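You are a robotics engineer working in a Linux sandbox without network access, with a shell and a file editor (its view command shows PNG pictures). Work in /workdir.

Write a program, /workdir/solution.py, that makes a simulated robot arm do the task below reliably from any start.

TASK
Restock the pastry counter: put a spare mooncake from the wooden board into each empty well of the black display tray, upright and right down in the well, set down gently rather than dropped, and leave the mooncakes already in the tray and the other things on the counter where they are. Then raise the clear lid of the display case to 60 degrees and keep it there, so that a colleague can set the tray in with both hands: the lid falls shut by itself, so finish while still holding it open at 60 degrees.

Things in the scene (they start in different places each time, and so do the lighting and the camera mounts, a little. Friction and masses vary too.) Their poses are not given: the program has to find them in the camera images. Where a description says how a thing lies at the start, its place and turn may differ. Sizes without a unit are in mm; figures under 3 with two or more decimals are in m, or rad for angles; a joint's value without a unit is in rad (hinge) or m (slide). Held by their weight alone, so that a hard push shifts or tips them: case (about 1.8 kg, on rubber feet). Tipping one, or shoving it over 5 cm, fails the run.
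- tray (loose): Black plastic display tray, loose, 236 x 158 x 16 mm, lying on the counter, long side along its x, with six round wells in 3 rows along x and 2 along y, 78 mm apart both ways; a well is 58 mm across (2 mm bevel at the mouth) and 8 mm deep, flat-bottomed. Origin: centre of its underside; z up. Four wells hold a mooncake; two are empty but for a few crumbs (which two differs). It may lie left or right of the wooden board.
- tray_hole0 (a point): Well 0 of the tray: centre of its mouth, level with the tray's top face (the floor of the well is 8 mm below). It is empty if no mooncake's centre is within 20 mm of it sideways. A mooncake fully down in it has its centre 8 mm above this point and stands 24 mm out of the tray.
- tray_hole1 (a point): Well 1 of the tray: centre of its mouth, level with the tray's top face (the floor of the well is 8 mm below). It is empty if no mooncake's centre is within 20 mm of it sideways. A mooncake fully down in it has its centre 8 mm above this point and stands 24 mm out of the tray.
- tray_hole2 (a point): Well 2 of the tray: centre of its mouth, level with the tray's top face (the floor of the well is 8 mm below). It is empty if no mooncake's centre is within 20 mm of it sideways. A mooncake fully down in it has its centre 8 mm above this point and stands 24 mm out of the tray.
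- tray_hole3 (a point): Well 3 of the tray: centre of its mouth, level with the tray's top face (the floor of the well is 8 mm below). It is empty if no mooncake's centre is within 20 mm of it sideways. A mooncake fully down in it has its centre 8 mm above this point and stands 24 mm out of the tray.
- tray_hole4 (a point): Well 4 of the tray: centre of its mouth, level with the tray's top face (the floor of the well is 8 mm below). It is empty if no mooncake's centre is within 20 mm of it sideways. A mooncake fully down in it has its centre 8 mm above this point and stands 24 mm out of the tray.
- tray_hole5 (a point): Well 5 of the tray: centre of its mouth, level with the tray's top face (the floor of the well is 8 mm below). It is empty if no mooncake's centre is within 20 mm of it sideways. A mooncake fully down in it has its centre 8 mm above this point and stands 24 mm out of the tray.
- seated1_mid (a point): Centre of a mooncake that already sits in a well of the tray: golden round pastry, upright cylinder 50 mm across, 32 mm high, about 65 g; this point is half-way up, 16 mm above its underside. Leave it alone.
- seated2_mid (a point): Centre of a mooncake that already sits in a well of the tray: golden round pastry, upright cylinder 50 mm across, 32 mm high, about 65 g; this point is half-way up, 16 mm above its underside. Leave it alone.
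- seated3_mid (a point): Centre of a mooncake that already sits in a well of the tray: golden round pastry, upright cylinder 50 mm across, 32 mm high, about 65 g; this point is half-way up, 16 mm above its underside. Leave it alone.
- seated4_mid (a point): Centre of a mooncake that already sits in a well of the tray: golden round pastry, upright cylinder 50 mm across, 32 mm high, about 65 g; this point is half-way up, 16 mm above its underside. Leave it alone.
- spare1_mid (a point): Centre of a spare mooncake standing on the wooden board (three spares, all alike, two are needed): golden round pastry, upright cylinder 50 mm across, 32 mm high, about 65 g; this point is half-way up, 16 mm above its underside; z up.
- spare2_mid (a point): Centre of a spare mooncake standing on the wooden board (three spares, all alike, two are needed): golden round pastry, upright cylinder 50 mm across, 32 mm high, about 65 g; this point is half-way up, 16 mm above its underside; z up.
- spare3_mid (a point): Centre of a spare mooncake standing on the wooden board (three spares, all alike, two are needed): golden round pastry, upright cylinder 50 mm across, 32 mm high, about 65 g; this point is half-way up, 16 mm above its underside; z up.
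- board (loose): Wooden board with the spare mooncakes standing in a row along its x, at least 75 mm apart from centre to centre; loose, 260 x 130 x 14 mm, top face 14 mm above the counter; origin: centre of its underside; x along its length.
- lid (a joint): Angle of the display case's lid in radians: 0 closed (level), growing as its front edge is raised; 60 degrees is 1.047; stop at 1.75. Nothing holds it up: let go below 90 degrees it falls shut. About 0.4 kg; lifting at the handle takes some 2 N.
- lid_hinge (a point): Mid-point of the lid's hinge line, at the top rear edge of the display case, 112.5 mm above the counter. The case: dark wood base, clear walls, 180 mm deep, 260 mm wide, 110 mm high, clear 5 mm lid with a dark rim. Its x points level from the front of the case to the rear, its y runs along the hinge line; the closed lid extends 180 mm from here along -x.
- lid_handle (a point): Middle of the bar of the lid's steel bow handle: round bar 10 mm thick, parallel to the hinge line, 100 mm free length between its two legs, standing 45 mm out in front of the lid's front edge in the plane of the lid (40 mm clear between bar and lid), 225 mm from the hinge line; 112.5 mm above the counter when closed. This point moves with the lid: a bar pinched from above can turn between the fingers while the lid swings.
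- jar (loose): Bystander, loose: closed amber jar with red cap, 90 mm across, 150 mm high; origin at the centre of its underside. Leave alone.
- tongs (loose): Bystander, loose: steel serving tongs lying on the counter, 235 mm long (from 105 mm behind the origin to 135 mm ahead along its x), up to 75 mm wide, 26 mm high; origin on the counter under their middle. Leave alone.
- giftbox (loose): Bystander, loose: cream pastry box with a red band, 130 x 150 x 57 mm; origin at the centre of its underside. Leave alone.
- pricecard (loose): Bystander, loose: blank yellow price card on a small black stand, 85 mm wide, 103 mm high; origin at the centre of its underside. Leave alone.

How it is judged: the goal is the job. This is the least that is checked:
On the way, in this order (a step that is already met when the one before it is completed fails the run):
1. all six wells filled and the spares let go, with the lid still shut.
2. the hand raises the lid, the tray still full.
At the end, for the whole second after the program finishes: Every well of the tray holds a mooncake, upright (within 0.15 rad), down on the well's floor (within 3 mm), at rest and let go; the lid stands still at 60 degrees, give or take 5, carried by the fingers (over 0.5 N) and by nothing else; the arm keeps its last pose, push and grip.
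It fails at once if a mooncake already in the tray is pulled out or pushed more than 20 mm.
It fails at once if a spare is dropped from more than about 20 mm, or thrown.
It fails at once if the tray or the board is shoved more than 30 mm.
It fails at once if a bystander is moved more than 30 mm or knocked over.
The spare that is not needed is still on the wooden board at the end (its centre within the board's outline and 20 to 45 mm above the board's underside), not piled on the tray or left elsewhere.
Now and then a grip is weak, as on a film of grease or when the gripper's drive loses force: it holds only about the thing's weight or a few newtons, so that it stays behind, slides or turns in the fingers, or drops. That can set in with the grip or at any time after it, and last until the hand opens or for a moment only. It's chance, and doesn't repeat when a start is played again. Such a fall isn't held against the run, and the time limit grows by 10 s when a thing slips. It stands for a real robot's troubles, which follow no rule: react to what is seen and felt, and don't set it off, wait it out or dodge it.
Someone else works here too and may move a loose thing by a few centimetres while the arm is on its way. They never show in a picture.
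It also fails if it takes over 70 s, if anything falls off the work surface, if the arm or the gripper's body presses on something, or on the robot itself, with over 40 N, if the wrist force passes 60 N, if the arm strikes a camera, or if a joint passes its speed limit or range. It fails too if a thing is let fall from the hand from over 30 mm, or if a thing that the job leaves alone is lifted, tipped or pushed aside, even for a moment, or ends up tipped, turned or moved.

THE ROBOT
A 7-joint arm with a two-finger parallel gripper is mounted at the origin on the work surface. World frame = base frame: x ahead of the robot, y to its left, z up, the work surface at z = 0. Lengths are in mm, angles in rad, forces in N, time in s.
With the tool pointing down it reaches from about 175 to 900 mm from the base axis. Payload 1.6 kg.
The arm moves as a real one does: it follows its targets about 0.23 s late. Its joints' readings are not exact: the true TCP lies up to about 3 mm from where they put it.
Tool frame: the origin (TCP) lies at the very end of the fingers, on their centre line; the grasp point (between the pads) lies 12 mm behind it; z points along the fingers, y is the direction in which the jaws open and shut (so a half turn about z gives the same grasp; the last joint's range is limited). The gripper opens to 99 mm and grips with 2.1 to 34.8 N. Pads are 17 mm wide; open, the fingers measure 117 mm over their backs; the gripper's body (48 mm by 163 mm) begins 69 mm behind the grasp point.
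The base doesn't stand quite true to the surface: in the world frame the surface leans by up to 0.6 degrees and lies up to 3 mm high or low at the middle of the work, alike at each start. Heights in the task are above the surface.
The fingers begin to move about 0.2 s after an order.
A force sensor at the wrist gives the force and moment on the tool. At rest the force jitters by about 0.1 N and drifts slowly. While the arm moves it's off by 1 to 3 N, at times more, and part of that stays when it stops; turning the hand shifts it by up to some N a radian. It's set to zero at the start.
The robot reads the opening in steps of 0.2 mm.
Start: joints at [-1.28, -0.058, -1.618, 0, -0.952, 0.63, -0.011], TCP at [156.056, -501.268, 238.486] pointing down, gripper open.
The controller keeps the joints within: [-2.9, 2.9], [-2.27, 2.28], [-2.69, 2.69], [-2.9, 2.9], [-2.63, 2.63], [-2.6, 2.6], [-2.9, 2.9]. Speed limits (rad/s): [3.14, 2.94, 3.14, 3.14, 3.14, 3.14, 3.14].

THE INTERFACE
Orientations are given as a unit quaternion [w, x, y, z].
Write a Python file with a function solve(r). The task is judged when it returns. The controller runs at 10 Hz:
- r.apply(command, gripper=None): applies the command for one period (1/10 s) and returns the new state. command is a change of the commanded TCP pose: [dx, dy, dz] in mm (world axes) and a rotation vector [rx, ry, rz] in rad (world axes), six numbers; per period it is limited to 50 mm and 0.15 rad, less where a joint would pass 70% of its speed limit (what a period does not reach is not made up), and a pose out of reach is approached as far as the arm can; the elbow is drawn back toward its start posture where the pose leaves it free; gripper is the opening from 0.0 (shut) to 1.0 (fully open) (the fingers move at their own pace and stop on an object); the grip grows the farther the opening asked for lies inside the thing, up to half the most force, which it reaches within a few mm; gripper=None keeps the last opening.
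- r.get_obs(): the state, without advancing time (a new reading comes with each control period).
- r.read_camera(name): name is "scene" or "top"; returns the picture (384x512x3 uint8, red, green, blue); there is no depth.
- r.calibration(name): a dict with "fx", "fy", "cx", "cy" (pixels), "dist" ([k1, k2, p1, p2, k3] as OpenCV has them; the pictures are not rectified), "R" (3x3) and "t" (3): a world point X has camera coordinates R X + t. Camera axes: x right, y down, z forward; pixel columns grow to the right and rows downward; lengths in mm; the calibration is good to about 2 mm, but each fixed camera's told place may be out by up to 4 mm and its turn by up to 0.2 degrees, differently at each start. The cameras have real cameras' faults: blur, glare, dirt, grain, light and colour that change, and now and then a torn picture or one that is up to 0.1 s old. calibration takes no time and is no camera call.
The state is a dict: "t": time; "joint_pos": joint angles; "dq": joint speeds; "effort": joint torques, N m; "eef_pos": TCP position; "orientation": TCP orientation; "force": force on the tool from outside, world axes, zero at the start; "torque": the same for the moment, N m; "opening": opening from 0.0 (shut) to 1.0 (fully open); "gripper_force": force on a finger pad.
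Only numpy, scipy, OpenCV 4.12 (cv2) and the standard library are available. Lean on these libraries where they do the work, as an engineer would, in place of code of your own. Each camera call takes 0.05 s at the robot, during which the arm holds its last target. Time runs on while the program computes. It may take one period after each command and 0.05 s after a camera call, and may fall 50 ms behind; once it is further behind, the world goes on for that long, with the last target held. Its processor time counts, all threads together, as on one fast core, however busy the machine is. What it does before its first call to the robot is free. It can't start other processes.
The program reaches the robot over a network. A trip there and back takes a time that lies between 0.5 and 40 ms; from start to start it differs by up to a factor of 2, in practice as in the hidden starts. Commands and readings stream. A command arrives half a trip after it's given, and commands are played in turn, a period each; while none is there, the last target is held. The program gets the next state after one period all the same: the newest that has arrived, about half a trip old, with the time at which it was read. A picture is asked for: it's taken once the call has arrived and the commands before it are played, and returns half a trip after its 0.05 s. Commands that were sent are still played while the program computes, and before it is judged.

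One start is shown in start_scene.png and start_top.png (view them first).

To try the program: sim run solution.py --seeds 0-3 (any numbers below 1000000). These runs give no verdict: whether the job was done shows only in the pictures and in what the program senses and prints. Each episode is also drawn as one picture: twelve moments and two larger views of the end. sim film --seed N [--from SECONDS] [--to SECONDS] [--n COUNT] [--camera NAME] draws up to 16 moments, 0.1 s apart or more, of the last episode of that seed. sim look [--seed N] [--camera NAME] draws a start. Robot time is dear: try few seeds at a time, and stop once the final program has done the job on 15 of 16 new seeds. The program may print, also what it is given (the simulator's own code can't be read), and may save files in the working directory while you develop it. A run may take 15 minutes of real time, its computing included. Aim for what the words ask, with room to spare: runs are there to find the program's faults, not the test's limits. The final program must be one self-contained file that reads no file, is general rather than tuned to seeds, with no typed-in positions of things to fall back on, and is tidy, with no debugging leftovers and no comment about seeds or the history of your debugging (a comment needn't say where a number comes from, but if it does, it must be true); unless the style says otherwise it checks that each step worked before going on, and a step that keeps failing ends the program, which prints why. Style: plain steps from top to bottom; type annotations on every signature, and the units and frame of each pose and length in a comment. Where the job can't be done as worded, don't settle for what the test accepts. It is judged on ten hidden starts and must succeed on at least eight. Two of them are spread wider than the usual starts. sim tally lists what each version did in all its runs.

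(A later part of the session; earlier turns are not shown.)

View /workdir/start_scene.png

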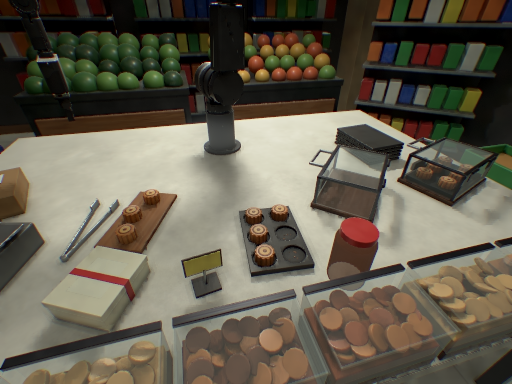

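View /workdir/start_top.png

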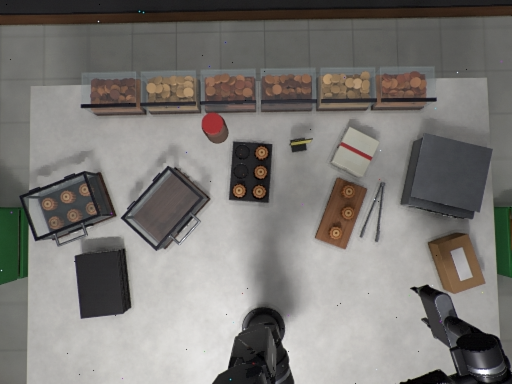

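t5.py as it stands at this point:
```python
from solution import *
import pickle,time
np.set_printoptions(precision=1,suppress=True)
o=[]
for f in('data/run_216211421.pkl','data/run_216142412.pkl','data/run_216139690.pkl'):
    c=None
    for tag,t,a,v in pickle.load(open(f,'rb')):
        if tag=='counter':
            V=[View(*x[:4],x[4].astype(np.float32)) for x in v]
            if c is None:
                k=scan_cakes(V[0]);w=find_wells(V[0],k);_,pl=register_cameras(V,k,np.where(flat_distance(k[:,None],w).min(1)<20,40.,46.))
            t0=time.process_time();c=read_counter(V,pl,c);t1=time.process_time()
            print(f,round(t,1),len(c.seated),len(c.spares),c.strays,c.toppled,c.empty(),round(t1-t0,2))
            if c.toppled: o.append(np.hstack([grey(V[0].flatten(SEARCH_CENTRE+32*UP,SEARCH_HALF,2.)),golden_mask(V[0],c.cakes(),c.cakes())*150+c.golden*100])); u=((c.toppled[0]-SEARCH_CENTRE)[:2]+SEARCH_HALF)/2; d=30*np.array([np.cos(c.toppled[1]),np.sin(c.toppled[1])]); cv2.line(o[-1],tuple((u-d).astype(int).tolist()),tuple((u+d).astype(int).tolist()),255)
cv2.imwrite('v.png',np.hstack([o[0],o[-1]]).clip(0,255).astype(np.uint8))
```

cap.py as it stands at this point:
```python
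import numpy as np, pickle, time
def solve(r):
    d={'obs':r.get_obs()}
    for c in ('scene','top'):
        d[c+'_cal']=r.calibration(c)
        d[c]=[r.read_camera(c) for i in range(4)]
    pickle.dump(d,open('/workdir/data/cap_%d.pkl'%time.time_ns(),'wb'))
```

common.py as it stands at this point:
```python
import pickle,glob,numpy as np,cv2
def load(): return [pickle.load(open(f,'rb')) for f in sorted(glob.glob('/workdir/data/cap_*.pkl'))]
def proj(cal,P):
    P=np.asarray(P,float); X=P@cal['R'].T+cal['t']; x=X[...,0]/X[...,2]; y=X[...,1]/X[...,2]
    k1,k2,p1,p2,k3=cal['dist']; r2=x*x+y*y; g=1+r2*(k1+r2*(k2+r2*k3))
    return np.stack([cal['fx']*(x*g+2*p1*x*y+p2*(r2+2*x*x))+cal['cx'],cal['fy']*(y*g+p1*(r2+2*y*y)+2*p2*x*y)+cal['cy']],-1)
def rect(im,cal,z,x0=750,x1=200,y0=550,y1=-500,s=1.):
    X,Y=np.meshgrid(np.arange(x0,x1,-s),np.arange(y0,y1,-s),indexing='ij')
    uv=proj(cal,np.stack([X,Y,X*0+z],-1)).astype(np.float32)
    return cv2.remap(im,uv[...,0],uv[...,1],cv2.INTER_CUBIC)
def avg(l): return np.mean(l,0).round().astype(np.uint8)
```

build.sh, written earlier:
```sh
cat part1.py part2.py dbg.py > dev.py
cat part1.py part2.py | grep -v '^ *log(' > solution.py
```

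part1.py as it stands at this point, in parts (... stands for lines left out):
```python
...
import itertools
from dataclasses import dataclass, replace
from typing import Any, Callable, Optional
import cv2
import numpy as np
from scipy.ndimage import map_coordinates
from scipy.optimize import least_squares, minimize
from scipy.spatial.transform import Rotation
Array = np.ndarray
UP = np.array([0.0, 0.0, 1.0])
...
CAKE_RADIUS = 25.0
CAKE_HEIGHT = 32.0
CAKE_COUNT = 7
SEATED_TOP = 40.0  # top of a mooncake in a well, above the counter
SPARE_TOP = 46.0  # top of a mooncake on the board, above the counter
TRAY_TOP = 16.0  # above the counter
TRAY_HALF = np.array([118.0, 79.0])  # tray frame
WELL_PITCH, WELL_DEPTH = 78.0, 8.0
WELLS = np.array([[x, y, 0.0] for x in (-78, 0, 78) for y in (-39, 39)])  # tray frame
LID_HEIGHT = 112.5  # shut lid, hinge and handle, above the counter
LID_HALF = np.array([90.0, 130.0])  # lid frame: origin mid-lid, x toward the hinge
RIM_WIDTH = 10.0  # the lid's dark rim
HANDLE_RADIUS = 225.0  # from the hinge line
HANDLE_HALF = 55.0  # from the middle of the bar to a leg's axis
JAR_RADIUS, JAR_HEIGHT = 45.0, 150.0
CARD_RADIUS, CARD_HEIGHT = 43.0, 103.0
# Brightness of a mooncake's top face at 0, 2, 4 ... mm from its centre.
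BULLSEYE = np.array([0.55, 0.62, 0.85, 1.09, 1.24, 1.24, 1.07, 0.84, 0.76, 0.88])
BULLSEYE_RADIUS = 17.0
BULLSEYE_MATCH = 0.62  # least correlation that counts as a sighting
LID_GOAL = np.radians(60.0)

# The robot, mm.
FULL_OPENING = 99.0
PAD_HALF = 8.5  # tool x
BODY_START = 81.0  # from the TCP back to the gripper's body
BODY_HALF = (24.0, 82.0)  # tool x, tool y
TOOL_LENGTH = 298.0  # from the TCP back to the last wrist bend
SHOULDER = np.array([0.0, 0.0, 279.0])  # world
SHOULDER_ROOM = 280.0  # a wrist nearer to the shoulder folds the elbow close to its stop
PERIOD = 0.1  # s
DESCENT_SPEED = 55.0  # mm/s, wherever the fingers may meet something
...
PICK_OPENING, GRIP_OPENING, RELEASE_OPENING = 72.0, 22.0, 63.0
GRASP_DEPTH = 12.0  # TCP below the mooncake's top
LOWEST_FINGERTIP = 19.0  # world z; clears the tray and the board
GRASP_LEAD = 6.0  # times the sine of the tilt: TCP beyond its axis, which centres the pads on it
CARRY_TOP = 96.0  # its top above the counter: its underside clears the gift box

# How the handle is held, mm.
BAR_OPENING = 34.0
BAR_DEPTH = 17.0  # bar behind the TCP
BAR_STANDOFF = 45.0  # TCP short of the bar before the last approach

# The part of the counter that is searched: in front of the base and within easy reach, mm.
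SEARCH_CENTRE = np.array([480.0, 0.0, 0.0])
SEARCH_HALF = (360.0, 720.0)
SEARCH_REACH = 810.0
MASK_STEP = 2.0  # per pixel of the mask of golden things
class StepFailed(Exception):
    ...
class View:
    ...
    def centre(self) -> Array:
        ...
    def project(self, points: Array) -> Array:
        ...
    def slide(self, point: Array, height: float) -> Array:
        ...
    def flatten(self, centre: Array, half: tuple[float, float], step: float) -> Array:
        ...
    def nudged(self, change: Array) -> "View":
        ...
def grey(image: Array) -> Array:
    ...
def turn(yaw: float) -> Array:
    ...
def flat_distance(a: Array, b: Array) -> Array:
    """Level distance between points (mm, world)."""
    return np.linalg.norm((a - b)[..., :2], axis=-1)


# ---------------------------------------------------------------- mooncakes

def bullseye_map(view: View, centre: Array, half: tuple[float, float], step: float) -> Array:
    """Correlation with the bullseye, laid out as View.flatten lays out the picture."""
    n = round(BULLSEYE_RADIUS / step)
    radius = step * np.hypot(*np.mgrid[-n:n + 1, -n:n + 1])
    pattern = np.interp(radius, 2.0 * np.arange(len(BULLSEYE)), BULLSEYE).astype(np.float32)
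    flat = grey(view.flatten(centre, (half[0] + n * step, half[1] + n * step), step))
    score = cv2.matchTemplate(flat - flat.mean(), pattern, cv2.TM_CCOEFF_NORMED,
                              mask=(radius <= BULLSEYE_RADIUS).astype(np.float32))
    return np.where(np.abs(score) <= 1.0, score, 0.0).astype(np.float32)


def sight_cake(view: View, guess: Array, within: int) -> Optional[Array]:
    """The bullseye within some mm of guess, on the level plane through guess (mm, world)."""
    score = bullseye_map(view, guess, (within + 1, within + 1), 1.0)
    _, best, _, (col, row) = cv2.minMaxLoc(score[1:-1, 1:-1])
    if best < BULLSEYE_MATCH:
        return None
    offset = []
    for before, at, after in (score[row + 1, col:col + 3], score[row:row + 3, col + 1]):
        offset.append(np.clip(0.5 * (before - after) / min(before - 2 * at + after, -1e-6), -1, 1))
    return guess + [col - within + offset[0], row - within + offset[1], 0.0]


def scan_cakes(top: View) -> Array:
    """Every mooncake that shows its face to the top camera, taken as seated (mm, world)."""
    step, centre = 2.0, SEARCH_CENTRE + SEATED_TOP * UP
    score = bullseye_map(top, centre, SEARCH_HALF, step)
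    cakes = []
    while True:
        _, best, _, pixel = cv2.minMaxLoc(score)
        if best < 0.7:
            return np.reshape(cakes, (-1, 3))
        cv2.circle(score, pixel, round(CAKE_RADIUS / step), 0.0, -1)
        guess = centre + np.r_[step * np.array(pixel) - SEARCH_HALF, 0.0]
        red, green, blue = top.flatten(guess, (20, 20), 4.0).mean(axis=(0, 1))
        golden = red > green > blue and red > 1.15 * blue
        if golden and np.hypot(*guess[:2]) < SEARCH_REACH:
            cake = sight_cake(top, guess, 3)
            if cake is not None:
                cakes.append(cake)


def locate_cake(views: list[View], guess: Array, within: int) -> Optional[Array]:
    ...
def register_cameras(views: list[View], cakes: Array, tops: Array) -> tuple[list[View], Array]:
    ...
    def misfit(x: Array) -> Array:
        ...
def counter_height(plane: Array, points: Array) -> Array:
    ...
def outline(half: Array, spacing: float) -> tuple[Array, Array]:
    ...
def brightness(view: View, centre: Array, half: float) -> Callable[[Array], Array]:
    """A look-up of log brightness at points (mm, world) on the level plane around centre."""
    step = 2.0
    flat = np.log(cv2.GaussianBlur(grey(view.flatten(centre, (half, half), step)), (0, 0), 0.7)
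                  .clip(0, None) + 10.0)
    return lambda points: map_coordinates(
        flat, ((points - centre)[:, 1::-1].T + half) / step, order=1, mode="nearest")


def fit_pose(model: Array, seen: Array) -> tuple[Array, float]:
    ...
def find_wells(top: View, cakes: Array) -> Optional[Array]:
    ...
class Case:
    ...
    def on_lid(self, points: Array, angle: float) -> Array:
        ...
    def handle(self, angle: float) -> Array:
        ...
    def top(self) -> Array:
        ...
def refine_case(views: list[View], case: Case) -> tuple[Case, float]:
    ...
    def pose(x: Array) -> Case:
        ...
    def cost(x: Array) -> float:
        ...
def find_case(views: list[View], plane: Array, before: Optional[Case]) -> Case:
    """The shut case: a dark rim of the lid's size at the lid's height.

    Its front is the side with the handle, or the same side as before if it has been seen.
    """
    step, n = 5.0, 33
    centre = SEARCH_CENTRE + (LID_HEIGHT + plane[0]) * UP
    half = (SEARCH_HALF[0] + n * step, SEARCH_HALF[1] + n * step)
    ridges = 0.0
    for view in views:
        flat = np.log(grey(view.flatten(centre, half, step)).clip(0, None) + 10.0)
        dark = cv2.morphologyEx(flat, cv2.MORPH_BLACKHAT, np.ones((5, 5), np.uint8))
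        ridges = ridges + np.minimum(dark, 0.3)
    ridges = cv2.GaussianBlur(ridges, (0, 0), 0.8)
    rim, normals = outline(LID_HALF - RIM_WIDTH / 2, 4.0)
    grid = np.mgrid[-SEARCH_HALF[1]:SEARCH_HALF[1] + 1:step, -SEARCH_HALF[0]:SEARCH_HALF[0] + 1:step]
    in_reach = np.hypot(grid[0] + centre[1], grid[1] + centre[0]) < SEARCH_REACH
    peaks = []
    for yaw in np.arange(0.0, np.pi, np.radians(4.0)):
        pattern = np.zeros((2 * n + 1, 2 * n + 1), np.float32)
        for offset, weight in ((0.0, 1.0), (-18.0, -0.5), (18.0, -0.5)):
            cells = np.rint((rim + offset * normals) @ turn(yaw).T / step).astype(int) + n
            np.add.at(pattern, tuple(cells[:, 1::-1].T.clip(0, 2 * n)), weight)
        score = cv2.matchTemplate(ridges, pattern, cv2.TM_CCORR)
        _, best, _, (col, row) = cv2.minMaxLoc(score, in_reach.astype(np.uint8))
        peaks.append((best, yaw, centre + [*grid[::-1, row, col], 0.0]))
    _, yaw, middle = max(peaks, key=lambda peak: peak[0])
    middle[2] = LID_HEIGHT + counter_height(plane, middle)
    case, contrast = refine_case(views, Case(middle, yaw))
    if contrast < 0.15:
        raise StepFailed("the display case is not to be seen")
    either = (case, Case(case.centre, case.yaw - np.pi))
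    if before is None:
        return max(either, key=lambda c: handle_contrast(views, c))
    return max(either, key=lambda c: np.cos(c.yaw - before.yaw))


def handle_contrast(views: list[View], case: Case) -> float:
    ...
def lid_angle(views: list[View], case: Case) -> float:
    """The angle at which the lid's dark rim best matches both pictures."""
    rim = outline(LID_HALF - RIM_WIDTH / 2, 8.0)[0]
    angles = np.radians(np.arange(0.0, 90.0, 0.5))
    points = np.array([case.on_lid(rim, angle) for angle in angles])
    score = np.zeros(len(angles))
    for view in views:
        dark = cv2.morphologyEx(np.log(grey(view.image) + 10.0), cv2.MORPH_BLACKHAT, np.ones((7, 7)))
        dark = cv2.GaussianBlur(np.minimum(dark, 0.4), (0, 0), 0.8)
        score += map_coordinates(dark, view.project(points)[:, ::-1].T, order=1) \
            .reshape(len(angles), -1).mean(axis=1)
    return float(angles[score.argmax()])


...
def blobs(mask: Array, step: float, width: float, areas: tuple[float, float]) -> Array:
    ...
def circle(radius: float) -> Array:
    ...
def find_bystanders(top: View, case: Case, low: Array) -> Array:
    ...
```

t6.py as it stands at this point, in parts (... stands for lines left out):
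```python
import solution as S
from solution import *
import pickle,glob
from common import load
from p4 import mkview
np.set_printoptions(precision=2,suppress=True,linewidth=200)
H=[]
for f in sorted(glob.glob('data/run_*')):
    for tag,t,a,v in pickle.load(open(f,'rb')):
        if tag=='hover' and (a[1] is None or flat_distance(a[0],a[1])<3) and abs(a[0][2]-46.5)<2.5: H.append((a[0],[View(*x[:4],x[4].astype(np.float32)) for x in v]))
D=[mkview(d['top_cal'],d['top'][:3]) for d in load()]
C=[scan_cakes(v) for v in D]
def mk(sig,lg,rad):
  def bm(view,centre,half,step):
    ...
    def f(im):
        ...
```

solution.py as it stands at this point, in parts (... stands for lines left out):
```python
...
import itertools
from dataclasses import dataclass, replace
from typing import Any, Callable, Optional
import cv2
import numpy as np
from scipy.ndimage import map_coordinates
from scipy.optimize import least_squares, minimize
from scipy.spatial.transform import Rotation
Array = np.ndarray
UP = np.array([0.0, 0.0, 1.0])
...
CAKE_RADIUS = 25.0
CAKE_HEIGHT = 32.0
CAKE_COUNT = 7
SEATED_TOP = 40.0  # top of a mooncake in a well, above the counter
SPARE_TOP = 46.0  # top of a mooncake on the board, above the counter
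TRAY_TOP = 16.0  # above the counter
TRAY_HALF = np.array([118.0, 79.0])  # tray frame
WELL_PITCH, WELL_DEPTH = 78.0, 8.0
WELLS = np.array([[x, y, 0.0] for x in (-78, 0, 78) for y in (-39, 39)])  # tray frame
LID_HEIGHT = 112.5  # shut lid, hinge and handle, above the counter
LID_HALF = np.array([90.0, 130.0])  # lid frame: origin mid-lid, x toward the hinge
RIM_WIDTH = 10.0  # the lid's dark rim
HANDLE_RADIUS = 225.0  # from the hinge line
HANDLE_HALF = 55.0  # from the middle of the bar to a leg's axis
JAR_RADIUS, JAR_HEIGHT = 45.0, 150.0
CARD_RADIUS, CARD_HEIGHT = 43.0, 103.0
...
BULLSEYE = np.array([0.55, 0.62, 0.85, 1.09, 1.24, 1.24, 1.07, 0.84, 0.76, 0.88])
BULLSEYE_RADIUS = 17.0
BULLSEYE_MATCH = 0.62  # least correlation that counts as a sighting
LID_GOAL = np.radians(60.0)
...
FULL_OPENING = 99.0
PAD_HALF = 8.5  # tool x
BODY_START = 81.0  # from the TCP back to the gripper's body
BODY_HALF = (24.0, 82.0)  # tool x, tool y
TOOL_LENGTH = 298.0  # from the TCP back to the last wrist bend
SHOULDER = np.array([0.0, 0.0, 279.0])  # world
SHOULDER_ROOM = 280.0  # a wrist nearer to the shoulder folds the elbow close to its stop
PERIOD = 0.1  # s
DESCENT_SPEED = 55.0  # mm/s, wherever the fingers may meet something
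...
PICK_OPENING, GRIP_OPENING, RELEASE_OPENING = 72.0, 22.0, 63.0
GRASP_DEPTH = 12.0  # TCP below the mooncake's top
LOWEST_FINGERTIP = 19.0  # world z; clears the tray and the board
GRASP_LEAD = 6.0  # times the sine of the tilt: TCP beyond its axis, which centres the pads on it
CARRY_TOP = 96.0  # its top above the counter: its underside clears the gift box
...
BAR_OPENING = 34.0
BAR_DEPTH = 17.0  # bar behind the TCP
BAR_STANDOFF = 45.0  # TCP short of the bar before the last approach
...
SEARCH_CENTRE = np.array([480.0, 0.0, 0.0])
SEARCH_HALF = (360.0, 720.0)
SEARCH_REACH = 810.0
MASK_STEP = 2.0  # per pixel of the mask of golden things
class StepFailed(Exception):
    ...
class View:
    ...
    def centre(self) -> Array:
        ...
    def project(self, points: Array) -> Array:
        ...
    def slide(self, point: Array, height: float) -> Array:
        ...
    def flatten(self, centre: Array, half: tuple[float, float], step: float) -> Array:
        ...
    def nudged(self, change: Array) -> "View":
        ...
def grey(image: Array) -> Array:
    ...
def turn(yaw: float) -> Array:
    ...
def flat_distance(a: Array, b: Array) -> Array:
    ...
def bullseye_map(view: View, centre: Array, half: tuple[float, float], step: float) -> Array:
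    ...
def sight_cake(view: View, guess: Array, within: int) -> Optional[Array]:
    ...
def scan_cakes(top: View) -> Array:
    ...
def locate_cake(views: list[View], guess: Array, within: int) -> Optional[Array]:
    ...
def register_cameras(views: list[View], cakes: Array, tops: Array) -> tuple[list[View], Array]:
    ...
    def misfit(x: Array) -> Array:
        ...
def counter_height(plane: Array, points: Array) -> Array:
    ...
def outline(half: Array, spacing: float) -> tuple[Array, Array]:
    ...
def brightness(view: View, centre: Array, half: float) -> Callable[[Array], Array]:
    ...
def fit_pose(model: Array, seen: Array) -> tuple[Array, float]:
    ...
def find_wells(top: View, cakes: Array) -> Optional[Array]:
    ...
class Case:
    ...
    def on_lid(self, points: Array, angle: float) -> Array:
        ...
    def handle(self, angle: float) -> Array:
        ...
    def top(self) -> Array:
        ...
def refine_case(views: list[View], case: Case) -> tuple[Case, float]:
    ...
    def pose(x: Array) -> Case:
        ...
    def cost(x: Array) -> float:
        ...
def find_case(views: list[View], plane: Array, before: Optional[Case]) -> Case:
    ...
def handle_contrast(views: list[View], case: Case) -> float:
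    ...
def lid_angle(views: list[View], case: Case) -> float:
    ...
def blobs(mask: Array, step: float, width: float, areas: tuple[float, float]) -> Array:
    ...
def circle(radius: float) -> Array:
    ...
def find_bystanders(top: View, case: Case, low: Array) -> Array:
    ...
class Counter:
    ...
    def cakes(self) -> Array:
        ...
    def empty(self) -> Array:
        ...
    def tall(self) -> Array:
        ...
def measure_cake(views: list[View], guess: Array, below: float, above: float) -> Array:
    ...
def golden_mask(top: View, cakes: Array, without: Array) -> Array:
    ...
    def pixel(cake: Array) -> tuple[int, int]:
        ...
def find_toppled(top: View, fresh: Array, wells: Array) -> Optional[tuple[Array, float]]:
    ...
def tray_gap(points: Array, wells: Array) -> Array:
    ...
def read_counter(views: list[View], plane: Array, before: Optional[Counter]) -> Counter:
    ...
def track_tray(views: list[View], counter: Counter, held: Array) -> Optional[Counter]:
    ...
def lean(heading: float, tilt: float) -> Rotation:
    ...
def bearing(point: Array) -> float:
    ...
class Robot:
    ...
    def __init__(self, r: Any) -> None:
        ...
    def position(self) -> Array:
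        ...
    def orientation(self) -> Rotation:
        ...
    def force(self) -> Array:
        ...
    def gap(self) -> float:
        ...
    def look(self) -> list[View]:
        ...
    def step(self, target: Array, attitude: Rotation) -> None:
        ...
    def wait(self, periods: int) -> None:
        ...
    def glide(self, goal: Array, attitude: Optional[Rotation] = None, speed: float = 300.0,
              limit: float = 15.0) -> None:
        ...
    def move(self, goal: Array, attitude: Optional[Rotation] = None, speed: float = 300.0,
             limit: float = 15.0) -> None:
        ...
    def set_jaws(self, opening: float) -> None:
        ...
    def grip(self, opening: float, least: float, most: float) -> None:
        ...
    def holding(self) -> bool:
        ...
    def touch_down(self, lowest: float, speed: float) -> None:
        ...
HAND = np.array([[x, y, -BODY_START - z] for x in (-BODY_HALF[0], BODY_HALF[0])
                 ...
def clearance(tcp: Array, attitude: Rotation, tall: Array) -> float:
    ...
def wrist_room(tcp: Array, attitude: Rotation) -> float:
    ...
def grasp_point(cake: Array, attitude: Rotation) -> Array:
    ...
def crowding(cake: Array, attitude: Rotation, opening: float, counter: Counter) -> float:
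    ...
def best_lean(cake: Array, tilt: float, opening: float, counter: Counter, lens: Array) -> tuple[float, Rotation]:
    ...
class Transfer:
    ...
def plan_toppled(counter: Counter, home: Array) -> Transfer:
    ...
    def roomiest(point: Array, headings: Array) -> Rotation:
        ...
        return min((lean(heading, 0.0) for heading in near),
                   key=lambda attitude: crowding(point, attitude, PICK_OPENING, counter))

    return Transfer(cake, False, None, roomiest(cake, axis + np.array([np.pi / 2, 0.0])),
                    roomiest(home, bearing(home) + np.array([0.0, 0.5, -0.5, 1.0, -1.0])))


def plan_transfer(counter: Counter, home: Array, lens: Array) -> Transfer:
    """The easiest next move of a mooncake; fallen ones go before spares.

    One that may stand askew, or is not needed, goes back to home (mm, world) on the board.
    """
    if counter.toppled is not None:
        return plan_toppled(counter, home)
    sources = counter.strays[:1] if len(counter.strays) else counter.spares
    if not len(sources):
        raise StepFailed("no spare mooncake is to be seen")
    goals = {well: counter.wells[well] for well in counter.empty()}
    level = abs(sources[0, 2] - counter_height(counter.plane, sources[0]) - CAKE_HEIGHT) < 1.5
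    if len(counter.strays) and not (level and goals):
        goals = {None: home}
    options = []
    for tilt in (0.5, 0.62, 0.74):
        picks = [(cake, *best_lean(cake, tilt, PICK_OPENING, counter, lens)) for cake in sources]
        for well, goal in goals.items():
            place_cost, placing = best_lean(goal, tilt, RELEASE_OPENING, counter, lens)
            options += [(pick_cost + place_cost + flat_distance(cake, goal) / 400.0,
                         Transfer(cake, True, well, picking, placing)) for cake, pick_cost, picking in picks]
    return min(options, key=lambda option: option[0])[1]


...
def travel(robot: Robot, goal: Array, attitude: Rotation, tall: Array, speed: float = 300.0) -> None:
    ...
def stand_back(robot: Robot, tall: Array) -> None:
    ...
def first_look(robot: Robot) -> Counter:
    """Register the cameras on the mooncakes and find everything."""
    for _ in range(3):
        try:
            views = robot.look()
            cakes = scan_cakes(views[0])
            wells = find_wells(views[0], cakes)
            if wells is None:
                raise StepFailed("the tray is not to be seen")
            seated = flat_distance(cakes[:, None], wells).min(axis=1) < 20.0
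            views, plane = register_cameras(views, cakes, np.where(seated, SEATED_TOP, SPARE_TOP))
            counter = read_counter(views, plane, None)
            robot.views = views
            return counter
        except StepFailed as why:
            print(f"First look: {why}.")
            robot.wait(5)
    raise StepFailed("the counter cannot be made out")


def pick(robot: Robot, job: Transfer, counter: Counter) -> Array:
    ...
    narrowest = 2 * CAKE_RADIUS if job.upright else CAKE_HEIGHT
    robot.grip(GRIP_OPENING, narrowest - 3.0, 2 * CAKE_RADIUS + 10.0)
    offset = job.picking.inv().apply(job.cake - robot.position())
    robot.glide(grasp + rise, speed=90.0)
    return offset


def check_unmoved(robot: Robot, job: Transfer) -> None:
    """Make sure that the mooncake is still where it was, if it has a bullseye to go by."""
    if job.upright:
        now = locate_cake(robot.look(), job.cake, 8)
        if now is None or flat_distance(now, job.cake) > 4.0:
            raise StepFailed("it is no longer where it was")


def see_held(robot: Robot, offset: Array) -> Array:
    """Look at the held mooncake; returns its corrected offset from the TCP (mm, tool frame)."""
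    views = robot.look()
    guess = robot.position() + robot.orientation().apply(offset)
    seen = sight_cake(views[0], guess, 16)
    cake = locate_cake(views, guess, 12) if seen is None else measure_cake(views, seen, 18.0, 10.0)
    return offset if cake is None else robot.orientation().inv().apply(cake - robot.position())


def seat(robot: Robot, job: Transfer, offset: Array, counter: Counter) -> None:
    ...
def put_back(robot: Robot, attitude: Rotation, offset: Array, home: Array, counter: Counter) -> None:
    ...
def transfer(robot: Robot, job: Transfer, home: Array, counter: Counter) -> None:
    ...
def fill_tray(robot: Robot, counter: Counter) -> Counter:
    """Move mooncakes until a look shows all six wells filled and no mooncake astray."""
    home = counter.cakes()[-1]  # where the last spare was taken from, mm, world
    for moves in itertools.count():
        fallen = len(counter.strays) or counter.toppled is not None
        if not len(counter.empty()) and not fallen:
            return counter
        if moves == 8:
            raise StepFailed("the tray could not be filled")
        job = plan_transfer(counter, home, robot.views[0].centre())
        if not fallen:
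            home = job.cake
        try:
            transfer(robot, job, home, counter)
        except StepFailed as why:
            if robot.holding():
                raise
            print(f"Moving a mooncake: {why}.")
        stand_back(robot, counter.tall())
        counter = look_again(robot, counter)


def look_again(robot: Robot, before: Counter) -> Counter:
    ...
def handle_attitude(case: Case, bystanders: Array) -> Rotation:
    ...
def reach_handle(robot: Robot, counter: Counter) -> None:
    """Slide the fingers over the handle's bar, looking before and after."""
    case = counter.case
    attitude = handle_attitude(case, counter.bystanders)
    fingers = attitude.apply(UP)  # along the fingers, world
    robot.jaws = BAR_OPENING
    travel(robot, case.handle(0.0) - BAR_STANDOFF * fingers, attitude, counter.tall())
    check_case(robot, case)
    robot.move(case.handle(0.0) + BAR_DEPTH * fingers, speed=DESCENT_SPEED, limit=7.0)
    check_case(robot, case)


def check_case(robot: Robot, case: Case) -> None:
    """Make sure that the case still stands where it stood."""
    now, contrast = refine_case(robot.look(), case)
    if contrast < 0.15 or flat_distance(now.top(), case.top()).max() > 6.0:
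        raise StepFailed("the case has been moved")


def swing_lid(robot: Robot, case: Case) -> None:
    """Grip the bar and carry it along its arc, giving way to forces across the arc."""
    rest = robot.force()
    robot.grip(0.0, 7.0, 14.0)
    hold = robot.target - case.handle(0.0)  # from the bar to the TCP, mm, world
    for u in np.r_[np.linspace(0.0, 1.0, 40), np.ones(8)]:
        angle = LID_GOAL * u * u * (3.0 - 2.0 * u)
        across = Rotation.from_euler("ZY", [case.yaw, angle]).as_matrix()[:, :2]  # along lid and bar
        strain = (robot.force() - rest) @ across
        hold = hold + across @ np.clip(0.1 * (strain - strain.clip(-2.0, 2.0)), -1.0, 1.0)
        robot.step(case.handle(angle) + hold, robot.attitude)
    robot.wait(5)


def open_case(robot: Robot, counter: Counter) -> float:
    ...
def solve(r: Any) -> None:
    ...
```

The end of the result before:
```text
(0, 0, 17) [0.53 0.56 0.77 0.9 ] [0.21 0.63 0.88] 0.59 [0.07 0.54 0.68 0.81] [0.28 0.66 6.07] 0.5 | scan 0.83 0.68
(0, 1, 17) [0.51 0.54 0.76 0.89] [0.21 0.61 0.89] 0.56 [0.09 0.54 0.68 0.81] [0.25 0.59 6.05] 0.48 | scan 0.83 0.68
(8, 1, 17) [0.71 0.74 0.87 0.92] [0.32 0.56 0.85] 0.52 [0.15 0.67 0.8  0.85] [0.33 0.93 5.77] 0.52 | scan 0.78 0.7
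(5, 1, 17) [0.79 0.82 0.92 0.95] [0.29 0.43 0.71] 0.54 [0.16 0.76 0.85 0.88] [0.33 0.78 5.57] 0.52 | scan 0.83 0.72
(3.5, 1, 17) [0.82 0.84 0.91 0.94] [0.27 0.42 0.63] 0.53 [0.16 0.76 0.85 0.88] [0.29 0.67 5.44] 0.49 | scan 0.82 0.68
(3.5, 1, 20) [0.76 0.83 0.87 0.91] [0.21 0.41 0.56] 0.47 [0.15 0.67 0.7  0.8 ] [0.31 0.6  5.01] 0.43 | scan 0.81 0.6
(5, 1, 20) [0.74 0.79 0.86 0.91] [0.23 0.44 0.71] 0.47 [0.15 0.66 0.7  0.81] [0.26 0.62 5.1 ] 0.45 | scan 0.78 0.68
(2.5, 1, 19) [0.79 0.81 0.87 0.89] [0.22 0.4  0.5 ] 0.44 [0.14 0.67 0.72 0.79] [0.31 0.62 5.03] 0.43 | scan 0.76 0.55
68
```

```bash
cd /workdir; python3 - <<'E'
def rep(a,b):
    global s
    assert s.count(a)==1,(a,s.count(a)); s=s.replace(a,b)
s=open('part1.py').read()
a=s.index("def bullseye_map");b=s.index("def sight_cake")
s=s[:a]+'''def bullseye_map(view: View, centre: Array, half: tuple[float, float], step: float) -> Array:
    """Correlation with the bullseye, laid out as View.flatten lays out the picture.

    Only the fine detail of the log brightness is compared, so shadows and glare matter little.
    """
    pad = round(10.0 / step)
    n = round(BULLSEYE_RADIUS / step) + pad

    def detail(image: Array) -> Array:
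        light = log_light(image).astype(np.float32)
        return (light - cv2.GaussianBlur(light, (0, 0), 3.5 / step))[pad:-pad, pad:-pad]

    radius = step * np.hypot(*np.mgrid[-n:n + 1, -n:n + 1])
    pattern = np.interp(radius, 2.0 * np.arange(len(BULLSEYE)), BULLSEYE)
    flat = grey(view.flatten(centre, (half[0] + n * step, half[1] + n * step), step))
    inner = (radius <= BULLSEYE_RADIUS)[pad:-pad, pad:-pad].astype(np.float32)
    score = cv2.matchTemplate(detail(flat), detail(pattern), cv2.TM_CCOEFF_NORMED, mask=inner)
    return np.where(np.abs(score) <= 1.0, score, 0.0).astype(np.float32)


'''+s[b:]
rep("np.array([0.55, 0.62, 0.85, 1.09, 1.24, 1.24, 1.07, 0.84, 0.76, 0.88])","np.array([55, 62, 85, 109, 124, 124, 107, 84, 76, 88, 93, 84, 65])")
rep("BULLSEYE_RADIUS = 17.0","BULLSEYE_RADIUS = 18.0")
rep('''def turn(''','''def log_light(image: Array) -> Array:
    """Log of the brightness, kept from blowing up the grain in the dark."""
    return np.log(image.clip(0, None) + 10.0)


def turn(''')
rep('''np.log(cv2.GaussianBlur(grey(view.flatten(centre, (half, half), step)), (0, 0), 0.7)
                  .clip(0, None) + 10.0)''','''log_light(cv2.GaussianBlur(grey(view.flatten(centre, (half, half), step)), (0, 0), 0.7))''')
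rep("np.log(grey(view.flatten(centre, half, step)).clip(0, None) + 10.0)","log_light(grey(view.flatten(centre, half, step)))")
rep("np.log(grey(view.image) + 10.0)","log_light(grey(view.image))")
rep("if best < 0.7:","if best < 0.7 or len(cakes) == CAKE_COUNT:")
rep("BAR_DEPTH = 17.0","BAR_DEPTH = 15.0")
rep("BULLSEYE_MATCH = 0.62","BULLSEYE_MATCH = 0.62")
open('part1.py','w').write(s)
s=open('part2.py').read()
a=s.index("def check_unmoved");b=s.index("def see_held")
s=s[:a]+'''def check_unmoved(robot: Robot, job: Transfer) -> None:
    """Fail if the mooncake is seen beside the place where it was, rather than in it."""
    if job.upright:
        sights = [sight_cake(view, job.cake, 40) for view in robot.look()]
        log('hover', job.cake, sights, views=robot.views)
        shifts = [flat_distance(now, job.cake) for now in sights if now is not None]
        if shifts and min(shifts) > 4.0:
            raise StepFailed("it is no longer where it was")


'''+s[b:]
a=s.index("def check_case");b=s.index("def swing_lid")
s=s[:a]+'''def check_case(robot: Robot, counter: Counter) -> None:
    """Make sure that the case still stands where it stood."""
    now = find_case(robot.look(), counter.plane, counter.case)
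    log('case', counter.case.handle(0), now.handle(0), now.yaw - counter.case.yaw, views=robot.views)
    if flat_distance(now.top(), counter.case.top()).max() > 7.0:
        raise StepFailed("the case has been moved")


'''+s[b:]
s=s.replace("check_case(robot, case)","check_case(robot, counter)")
rep("np.clip(0.1 * (strain","np.clip(0.06 * (strain")
open('part2.py','w').write(s)
E
sh build.sh; python3 t5.py | cut -c1-130; cat > t7.py <<'E'
from solution import *
import pickle,glob
np.set_printoptions(precision=1,suppress=True,linewidth=200)
pl=np.array([.4,-.0028,-.0033])
for f in sorted(glob.glob('data/run_*')):
    c=None;o=[]
    for tag,t,a,v in pickle.load(open(f,'rb')):
        if tag in('counter','case'):
            V=[View(*x[:4],x[4].astype(np.float32)) for x in v]
            n=find_case(V,pl,c); o.append((tag[1],round(float(flat_distance(n.top(),(c or n).top()).max()),1),round(float(refine_case(V,n)[1]),2))); c=n
    print(f[-13:],*o)
E
python3 t7.py
```

```text
data/run_216211421.pkl 0.0 4 3 [] None [0 2] 0.35
data/run_216211421.pkl 11.1 4 2 [[ 475.3 -204.2   41.2]] None [0 2] 0.33
data/run_216211421.pkl 19.3 4 2 [[ 476.6 -199.9   34.1]] None [0 2] 0.32
data/run_216211421.pkl 27.1 4 2 [[ 476.9 -197.6   33.9]] None [0 2] 0.37
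data/run_216211421.pkl 36.5 4 2 [] (array([ 460.8, -187.2,   32. ]), -1.4063169956207275) [0 2] 0.4
data/run_216211421.pkl 44.0 4 2 [] (array([ 460.8, -187.2,   32. ]), -1.406982421875) [0 2] 0.34
data/run_216211421.pkl 59.7 5 1 [] (array([ 460.8, -187.2,   32. ]), -1.4085197448730469) [2] 0.36
data/run_216142412.pkl 0.0 4 3 [] None [0 4] 0.36
data/run_216142412.pkl 11.6 4 2 [[567.   -4.2  49.2]] None [0 4] 0.36
data/run_216142412.pkl 19.4 4 2 [] (array([589.2,  -3. ,  44. ]), -0.6341474652290344) [1 5] 0.34
data/run_216142412.pkl 34.8 5 1 [] (array([589.3,  -3.3,  44. ]), -0.6089583039283752) [4] 0.37
data/run_216139690.pkl 0.0 4 3 [] None [2 4] 0.36
data/run_216139690.pkl 11.6 5 2 [] None [2] 0.34
data/run_216139690.pkl 19.9 5 2 [] None [2] 0.32
data/run_216139690.pkl 34.9 6 1 [] None [] 0.33
215588348.pkl ('o', 0.0, 0.35) ('o', 0.2, 0.35) ('o', 0.3, 0.35) ('a', 0.4, 0.34)
215726081.pkl ('o', 0.0, 0.56) ('o', 25.8, 0.55) ('o', 0.2, 0.55) ('a', 0.0, 0.55)
215732473.pkl ('o', 0.0, 0.45) ('o', 0.2, 0.45) ('o', 0.1, 0.45) ('a', 0.2, 0.45)
215733445.pkl ('o', 0.0, 0.71) ('o', 0.6, 0.66) ('o', 0.3, 0.66) ('a', 0.6, 0.68)
215734901.pkl ('o', 0.0, 0.37) ('o', 0.4, 0.37) ('o', 0.4, 0.37) ('a', 0.1, 0.36)
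215816796.pkl ('o', 0.0, 0.49) ('o', 0.2, 0.49) ('o', 0.2, 0.49) ('a', 0.4, 0.49)
215816924.pkl ('o', 0.0, 0.74) ('o', 0.4, 0.76) ('o', 0.2, 0.77) ('a', 0.2, 0.77)
216139690.pkl ('o', 0.0, 0.81) ('o', 0.2, 0.81) ('o', 0.3, 0.8) ('o', 0.3, 0.81) ('a', 0.4, 0.81) ('a', 16.0, 0.81) ('a', 0.3, 0.8)
216142412.pkl ('o', 0.0, 0.44) ('o', 0.1, 0.44) ('o', 0.3, 0.44) ('o', 0.3, 0.44)
216211421.pkl ('o', 0.0, 0.66) ('o', 0.1, 0.66) ('o', 0.2, 0.66) ('o', 0.1, 0.66) ('o', 0.1, 0.66) ('o', 0.2, 0.66) ('o', 0.1, 0.66)
216458766.pkl ('o', 0.0, 0.65) ('o', 0.1, 0.65) ('o', 0.0, 0.66) ('a', 0.0, 0.64) ('a', 0.2, 0.66)
216469581.pkl ('o', 0.0, 0.28) ('o', 0.8, 0.28) ('o', 0.2, 0.28) ('a', 30.6, 0.3) ('a', 0.2, 0.3) ('a', 0.3, 0.3)
216518032.pkl ('o', 0.0, 0.63) ('o', 0.3, 0.61) ('o', 0.1, 0.62) ('o', 0.5, 0.6) ('o', 0.4, 0.61) ('o', 0.3, 0.6) ('o', 0.1, 0.59) ('o', 0.2, 0.59) ('o', 0.2, 0.59)
216529589.pkl ('o', 0.0, 0.5) ('o', 0.1, 0.5) ('o', 0.3, 0.5) ('o', 0.2, 0.5) ('o', 0.2, 0.51) ('o', 0.1, 0.5) ('a', 0.1, 0.5) ('a', 0.1, 0.5)
```

```bash
cd /workdir; python3 - <<'E'
def rep(a,b):
    global s
    assert s.count(a)==1,(a,s.count(a)); s=s.replace(a,b)
s=open('part2.py').read()
a=s.index("        sights = [sight_cake(view, job.cake, 40)");b=s.index("def see_held")
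s=s[:a]+'''        views = robot.look()
        log('hover', job.cake, locate_cake(views, job.cake, 3), views=robot.views)
        if locate_cake(views, job.cake, 3) is None and locate_cake(views, job.cake, 40) is not None:
            raise StepFailed("it is no longer where it was")


'''+s[b:]
rep('''.astype(np.float32)
        return self.views''','''.astype(np.float32)
        self.state = self.r.get_obs()
        return self.views''')
rep("def plan_transfer(counter: Counter, home: Array, lens: Array)","def plan_transfer(counter: Counter, home: Array, failed: list[Array], lens: Array)")
rep('''(mm, world) on the board.
    """
    if counter.toppled''','''(mm, world) on the board.
    A spare at one of the failed places (mm, world) is passed over if another will do as well.
    """
    if counter.toppled''')
rep('''        for well, goal in goals.items():
            place_cost, placing = best_lean(goal, tilt, RELEASE_OPENING, counter, lens)
            options += [(pick_cost + place_cost + flat_distance(cake, goal) / 400.0,
                         Transfer(cake, True, well, picking, placing)) for cake, pick_cost, picking in picks]
''','''        places = [(well, *best_lean(goal, tilt, RELEASE_OPENING, counter, lens))
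                  for well, goal in goals.items()]
        for (cake, pick_cost, picking), (well, place_cost, placing) in itertools.product(picks, places):
            trouble = sum(flat_distance(cake, spot) < 10.0 for spot in failed)
            options.append((pick_cost + place_cost + flat_distance(cake, goals[well]) / 400.0 + trouble ** 3,
                            Transfer(cake, True, well, picking, placing)))
''')
rep("plan_transfer(counter, home, robot","plan_transfer(counter, home, failed, robot")
rep('''    for moves in itertools.count():''','''    failed: list[Array] = []
    for moves in itertools.count():''')
rep('''            print(f"Moving a mooncake: {why}.")
''','''            print(f"Moving a mooncake: {why}.")
            failed.append(job.cake)
''')
open('part2.py','w').write(s)
s=open('part1.py').read()
rep("if contrast < 0.15:","if contrast < 0.1:")
open('part1.py','w').write(s)
E
sh build.sh; sim run cap.py --seeds 100-129 | grep -c ran; cat > t8.py <<'E'
import solution as S
from solution import *
from common import load
import inspect, iksim
np.set_printoptions(precision=2,suppress=True,linewidth=200)
src=inspect.getsource(S.find_case).replace("    _, yaw, middle = max","    PK.append(peaks)\n    _, yaw, middle = max"); S.PK=[]; exec(src,S.__dict__)
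class R:
    def __init__(s,d): s.d=d;s.i=0
    def get_obs(s): return s.d['obs']
    def calibration(s,n): return s.d[n+'_cal']
    def read_camera(s,n): s.i+=1; return s.d[n][s.i%4]
out=[];QQ=[]
for n,d in enumerate(load()):
    rb=Robot(R(d)); c=first_look(rb); V=rb.views
    pk=sorted(S.PK[-1],key=lambda p:-p[0]); sec=max([p[0] for p in pk if flat_distance(p[2],pk[0][2])>40 or abs(np.sin(p[1]-pk[0][1]))>.3])
    j=plan_transfer(c,None,[],V[0].centre()); att=handle_attitude(c.case,c.bystanders)
    poses=[(grasp_point(j.cake,j.picking),j.picking),(grasp_point(c.wells[j.well],j.placing),j.placing),(c.case.handle(0),att),(c.case.handle(1.05),att)]
    Q=np.array([iksim.ik(iksim.Q0,p,a.as_matrix()) for p,a in poses]);QQ.append(Q)
    m=bullseye_map(V[0],SEARCH_CENTRE+40*UP,SEARCH_HALF,2.); tp=[m[tuple(np.rint(((V[0].slide(k,40.)-SEARCH_CENTRE)[:2]+SEARCH_HALF)/2).astype(int)[::-1])] for k in c.cakes()]
    print(n,len(c.seated),len(c.spares),len(c.strays),len(c.bystanders)//16,'cake',round(float(min(tp)),2),'coarse',round(sec/pk[0][0],2),'con',round(float(refine_case(V,c.case)[1]),2),np.array([handle_contrast(V,c.case),handle_contrast(V,Case(c.case.centre,c.case.yaw+np.pi))]),'crowd',np.array([crowding(j.cake,j.picking,72,c),crowding(c.wells[j.well],j.placing,63,c)]),Q[:,2].min().round(2),abs(Q[:,6]).max().round(2))
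    im=V[0].image.astype(np.uint8)
    for pts,col in((c.cakes(),(0,255,0)),(c.wells[c.empty()],(0,255,255)),(c.tall(),(0,0,255))):
        for u in V[0].project(pts): cv2.circle(im,tuple(u.round().astype(int).tolist()),1,col,-1)
    out.append(im[70:290,80:440])
out=out[20:]
cv2.imwrite('v.png',np.vstack([np.hstack(out[i*5:i*5+5]) for i in range(6)])[...,::-1])
E
python3 t8.py
```

View /workdir/v.png

```text
30
0 4 3 0 6 cake 0.81 coarse 0.56 con 0.45 [0.1  0.02] crowd [0. 0.] -2.2 1.19
1 4 3 0 5 cake 0.85 coarse 0.6 con 0.36 [0.1  0.01] crowd [0. 0.] -2.34 1.15
2 4 3 0 7 cake 0.85 coarse 0.5 con 0.4 [0.08 0.03] crowd [0. 0.] -2.62 1.42
3 4 3 0 6 cake 0.85 coarse 0.42 con 0.54 [0.1  0.03] crowd [0. 0.] -2.59 0.55
4 4 3 0 5 cake 0.83 coarse 0.53 con 0.49 [0.1  0.03] crowd [0.   0.01] -2.75 0.7
5 4 3 0 5 cake 0.86 coarse 0.46 con 0.74 [0.1  0.03] crowd [0. 0.] -2.54 1.68
6 4 3 0 5 cake 0.82 coarse 0.47 con 0.76 [0.1  0.01] crowd [0. 0.] -2.62 0.84
7 4 3 0 4 cake 0.89 coarse 0.44 con 0.66 [0.09 0.  ] crowd [0. 0.] -2.49 1.22
8 4 3 0 4 cake 0.86 coarse 0.43 con 0.76 [0.08 0.01] crowd [0.   0.01] -2.67 1.69
9 4 3 0 3 cake 0.84 coarse 0.48 con 0.46 [0.1  0.02] crowd [0.   0.02] -2.45 0.97
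10 4 3 0 6 cake 0.83 coarse 0.48 con 0.52 [0.1  0.03] crowd [0.   0.01] -2.61 1.41
11 4 3 0 4 cake 0.84 coarse 0.44 con 0.62 [0.09 0.01] crowd [0.   0.03] -2.44 1.2
12 4 3 0 5 cake 0.85 coarse 0.46 con 0.63 [0.07 0.01] crowd [0. 0.] -2.53 1.75
13 4 3 0 6 cake 0.86 coarse 0.65 con 0.27 [0.1  0.03] crowd [0. 0.] -2.56 0.55
14 4 3 0 7 cake 0.88 coarse 0.47 con 0.69 [0.1  0.02] crowd [0. 0.] -2.46 0.89
15 4 3 0 5 cake 0.82 coarse 0.5 con 0.66 [0.09 0.02] crowd [0. 0.] -2.53 0.97
16 4 3 0 7 cake 0.75 coarse 0.49 con 0.72 [0.09 0.01] crowd [0. 0.] -2.47 0.84
17 4 3 0 5 cake 0.85 coarse 0.5 con 0.44 [0.1  0.01] crowd [0. 0.] -2.4 1.25
18 4 3 0 6 cake 0.87 coarse 0.48 con 0.57 [0.08 0.03] crowd [0.   0.01] -2.66 2.37
19 4 3 0 5 cake 0.77 coarse 0.46 con 0.7 [0.1  0.02] crowd [0. 0.] -2.58 0.62
20 4 3 0 7 cake 0.84 coarse 0.51 con 0.55 [0.1  0.02] crowd [0. 0.] -2.66 1.06
21 4 3 0 5 cake 0.85 coarse 0.61 con 0.36 [0.1  0.01] crowd [0.14 0.  ] -2.5 0.79
22 4 3 0 5 cake 0.8 coarse 0.41 con 0.67 [0.1  0.02] crowd [0. 0.] -2.53 1.7
23 4 3 0 4 cake 0.88 coarse 0.49 con 0.72 [0.1  0.01] crowd [0. 0.] -2.45 0.3
24 4 3 0 3 cake 0.84 coarse 0.45 con 0.55 [0.1  0.03] crowd [0.   0.05] -2.66 2.1
25 4 3 0 3 cake 0.85 coarse 0.55 con 0.35 [0.1 0. ] crowd [0. 0.] -2.59 1.27
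26 4 3 0 5 cake 0.85 coarse 0.49 con 0.68 [0.1  0.02] crowd [0. 0.] -2.68 0.86
27 4 3 0 5 cake 0.87 coarse 0.5 con 0.43 [0.09 0.05] crowd [0.   0.01] -2.55 1.0
28 4 3 0 4 cake 0.86 coarse 0.49 con 0.53 [0.1  0.03] crowd [0. 0.] -2.42 0.73
29 4 3 0 4 cake 0.89 coarse 0.49 con 0.64 [0.09 0.04] crowd [0. 0.] -2.38 0.75
30 4 3 0 5 cake 0.82 coarse 0.51 con 0.74 [0.08 0.02] crowd [0.   0.03] -2.46 1.04
31 4 3 0 5 cake 0.85 coarse 0.48 con 0.66 [0.09 0.01] crowd [0. 0.] -2.59 0.5
32 4 3 0 3 cake 0.84 coarse 0.52 con 0.63 [0.08 0.02] crowd [0. 0.] -2.75 2.4
33 4 3 0 4 cake 0.86 coarse 0.49 con 0.62 [0.1  0.02] crowd [0. 0.] -2.68 0.97
34 4 3 0 4 cake 0.85 coarse 0.55 con 0.56 [0.1  0.03] crowd [0. 0.] -2.29 1.2
35 4 3 0 3 cake 0.83 coarse 0.39 con 0.54 [0.09 0.  ] crowd [0. 0.] -2.43 1.36
36 4 3 0 3 cake 0.87 coarse 0.66 con 0.31 [0.1  0.05] crowd [0. 0.] -2.61 0.52
37 4 3 0 5 cake 0.83 coarse 0.43 con 0.7 [0.09 0.02] crowd [0. 0.] -2.59 0.59
38 4 3 0 3 cake 0.85 coarse 0.58 con 0.27 [0.1  0.02] crowd [0.   0.07] -2.59 1.04
39 4 3 0 3 cake 0.85 coarse 0.43 con 0.65 [0.08 0.  ] crowd [0. 0.] -2.46 1.56
40 4 3 0 5 cake 0.87 coarse 0.46 con 0.69 [0.08 0.04] crowd [0. 0.] -2.33 1.0
41 4 3 0 5 cake 0.79 coarse 0.51 con 0.72 [0.09 0.01] crowd [0.   0.02] -2.45 0.7
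42 4 3 0 3 cake 0.86 coarse 0.5 con 0.45 [0.09 0.  ] crowd [0. 0.] -2.45 1.2
43 4 3 0 3 cake 0.85 coarse 0.48 con 0.53 [0.09 0.02] crowd [0.   0.05] -2.56 1.15
44 4 3 0 6 cake 0.84 coarse 0.46 con 0.66 [0.1  0.03] crowd [0.   0.02] -2.69 1.3
45 4 3 0 6 cake 0.87 coarse 0.53 con 0.33 [0.09 0.01] crowd [0.   0.01] -2.45 0.77
46 4 3 0 3 cake 0.84 coarse 0.49 con 0.53 [0.1  0.03] crowd [0. 0.] -2.3 1.02
47 4 3 0 3 cake 0.83 coarse 0.53 con 0.57 [0.1 0. ] crowd [0. 0.] -2.26 0.96
48 4 3 0 5 cake 0.87 coarse 0.44 con 0.64 [0.08 0.01] crowd [0. 0.] -2.54 1.02
49 4 3 0 2 cake 0.87 coarse 0.43 con 0.69 [0.08 0.02] crowd [0. 0.] -2.41 0.87
```

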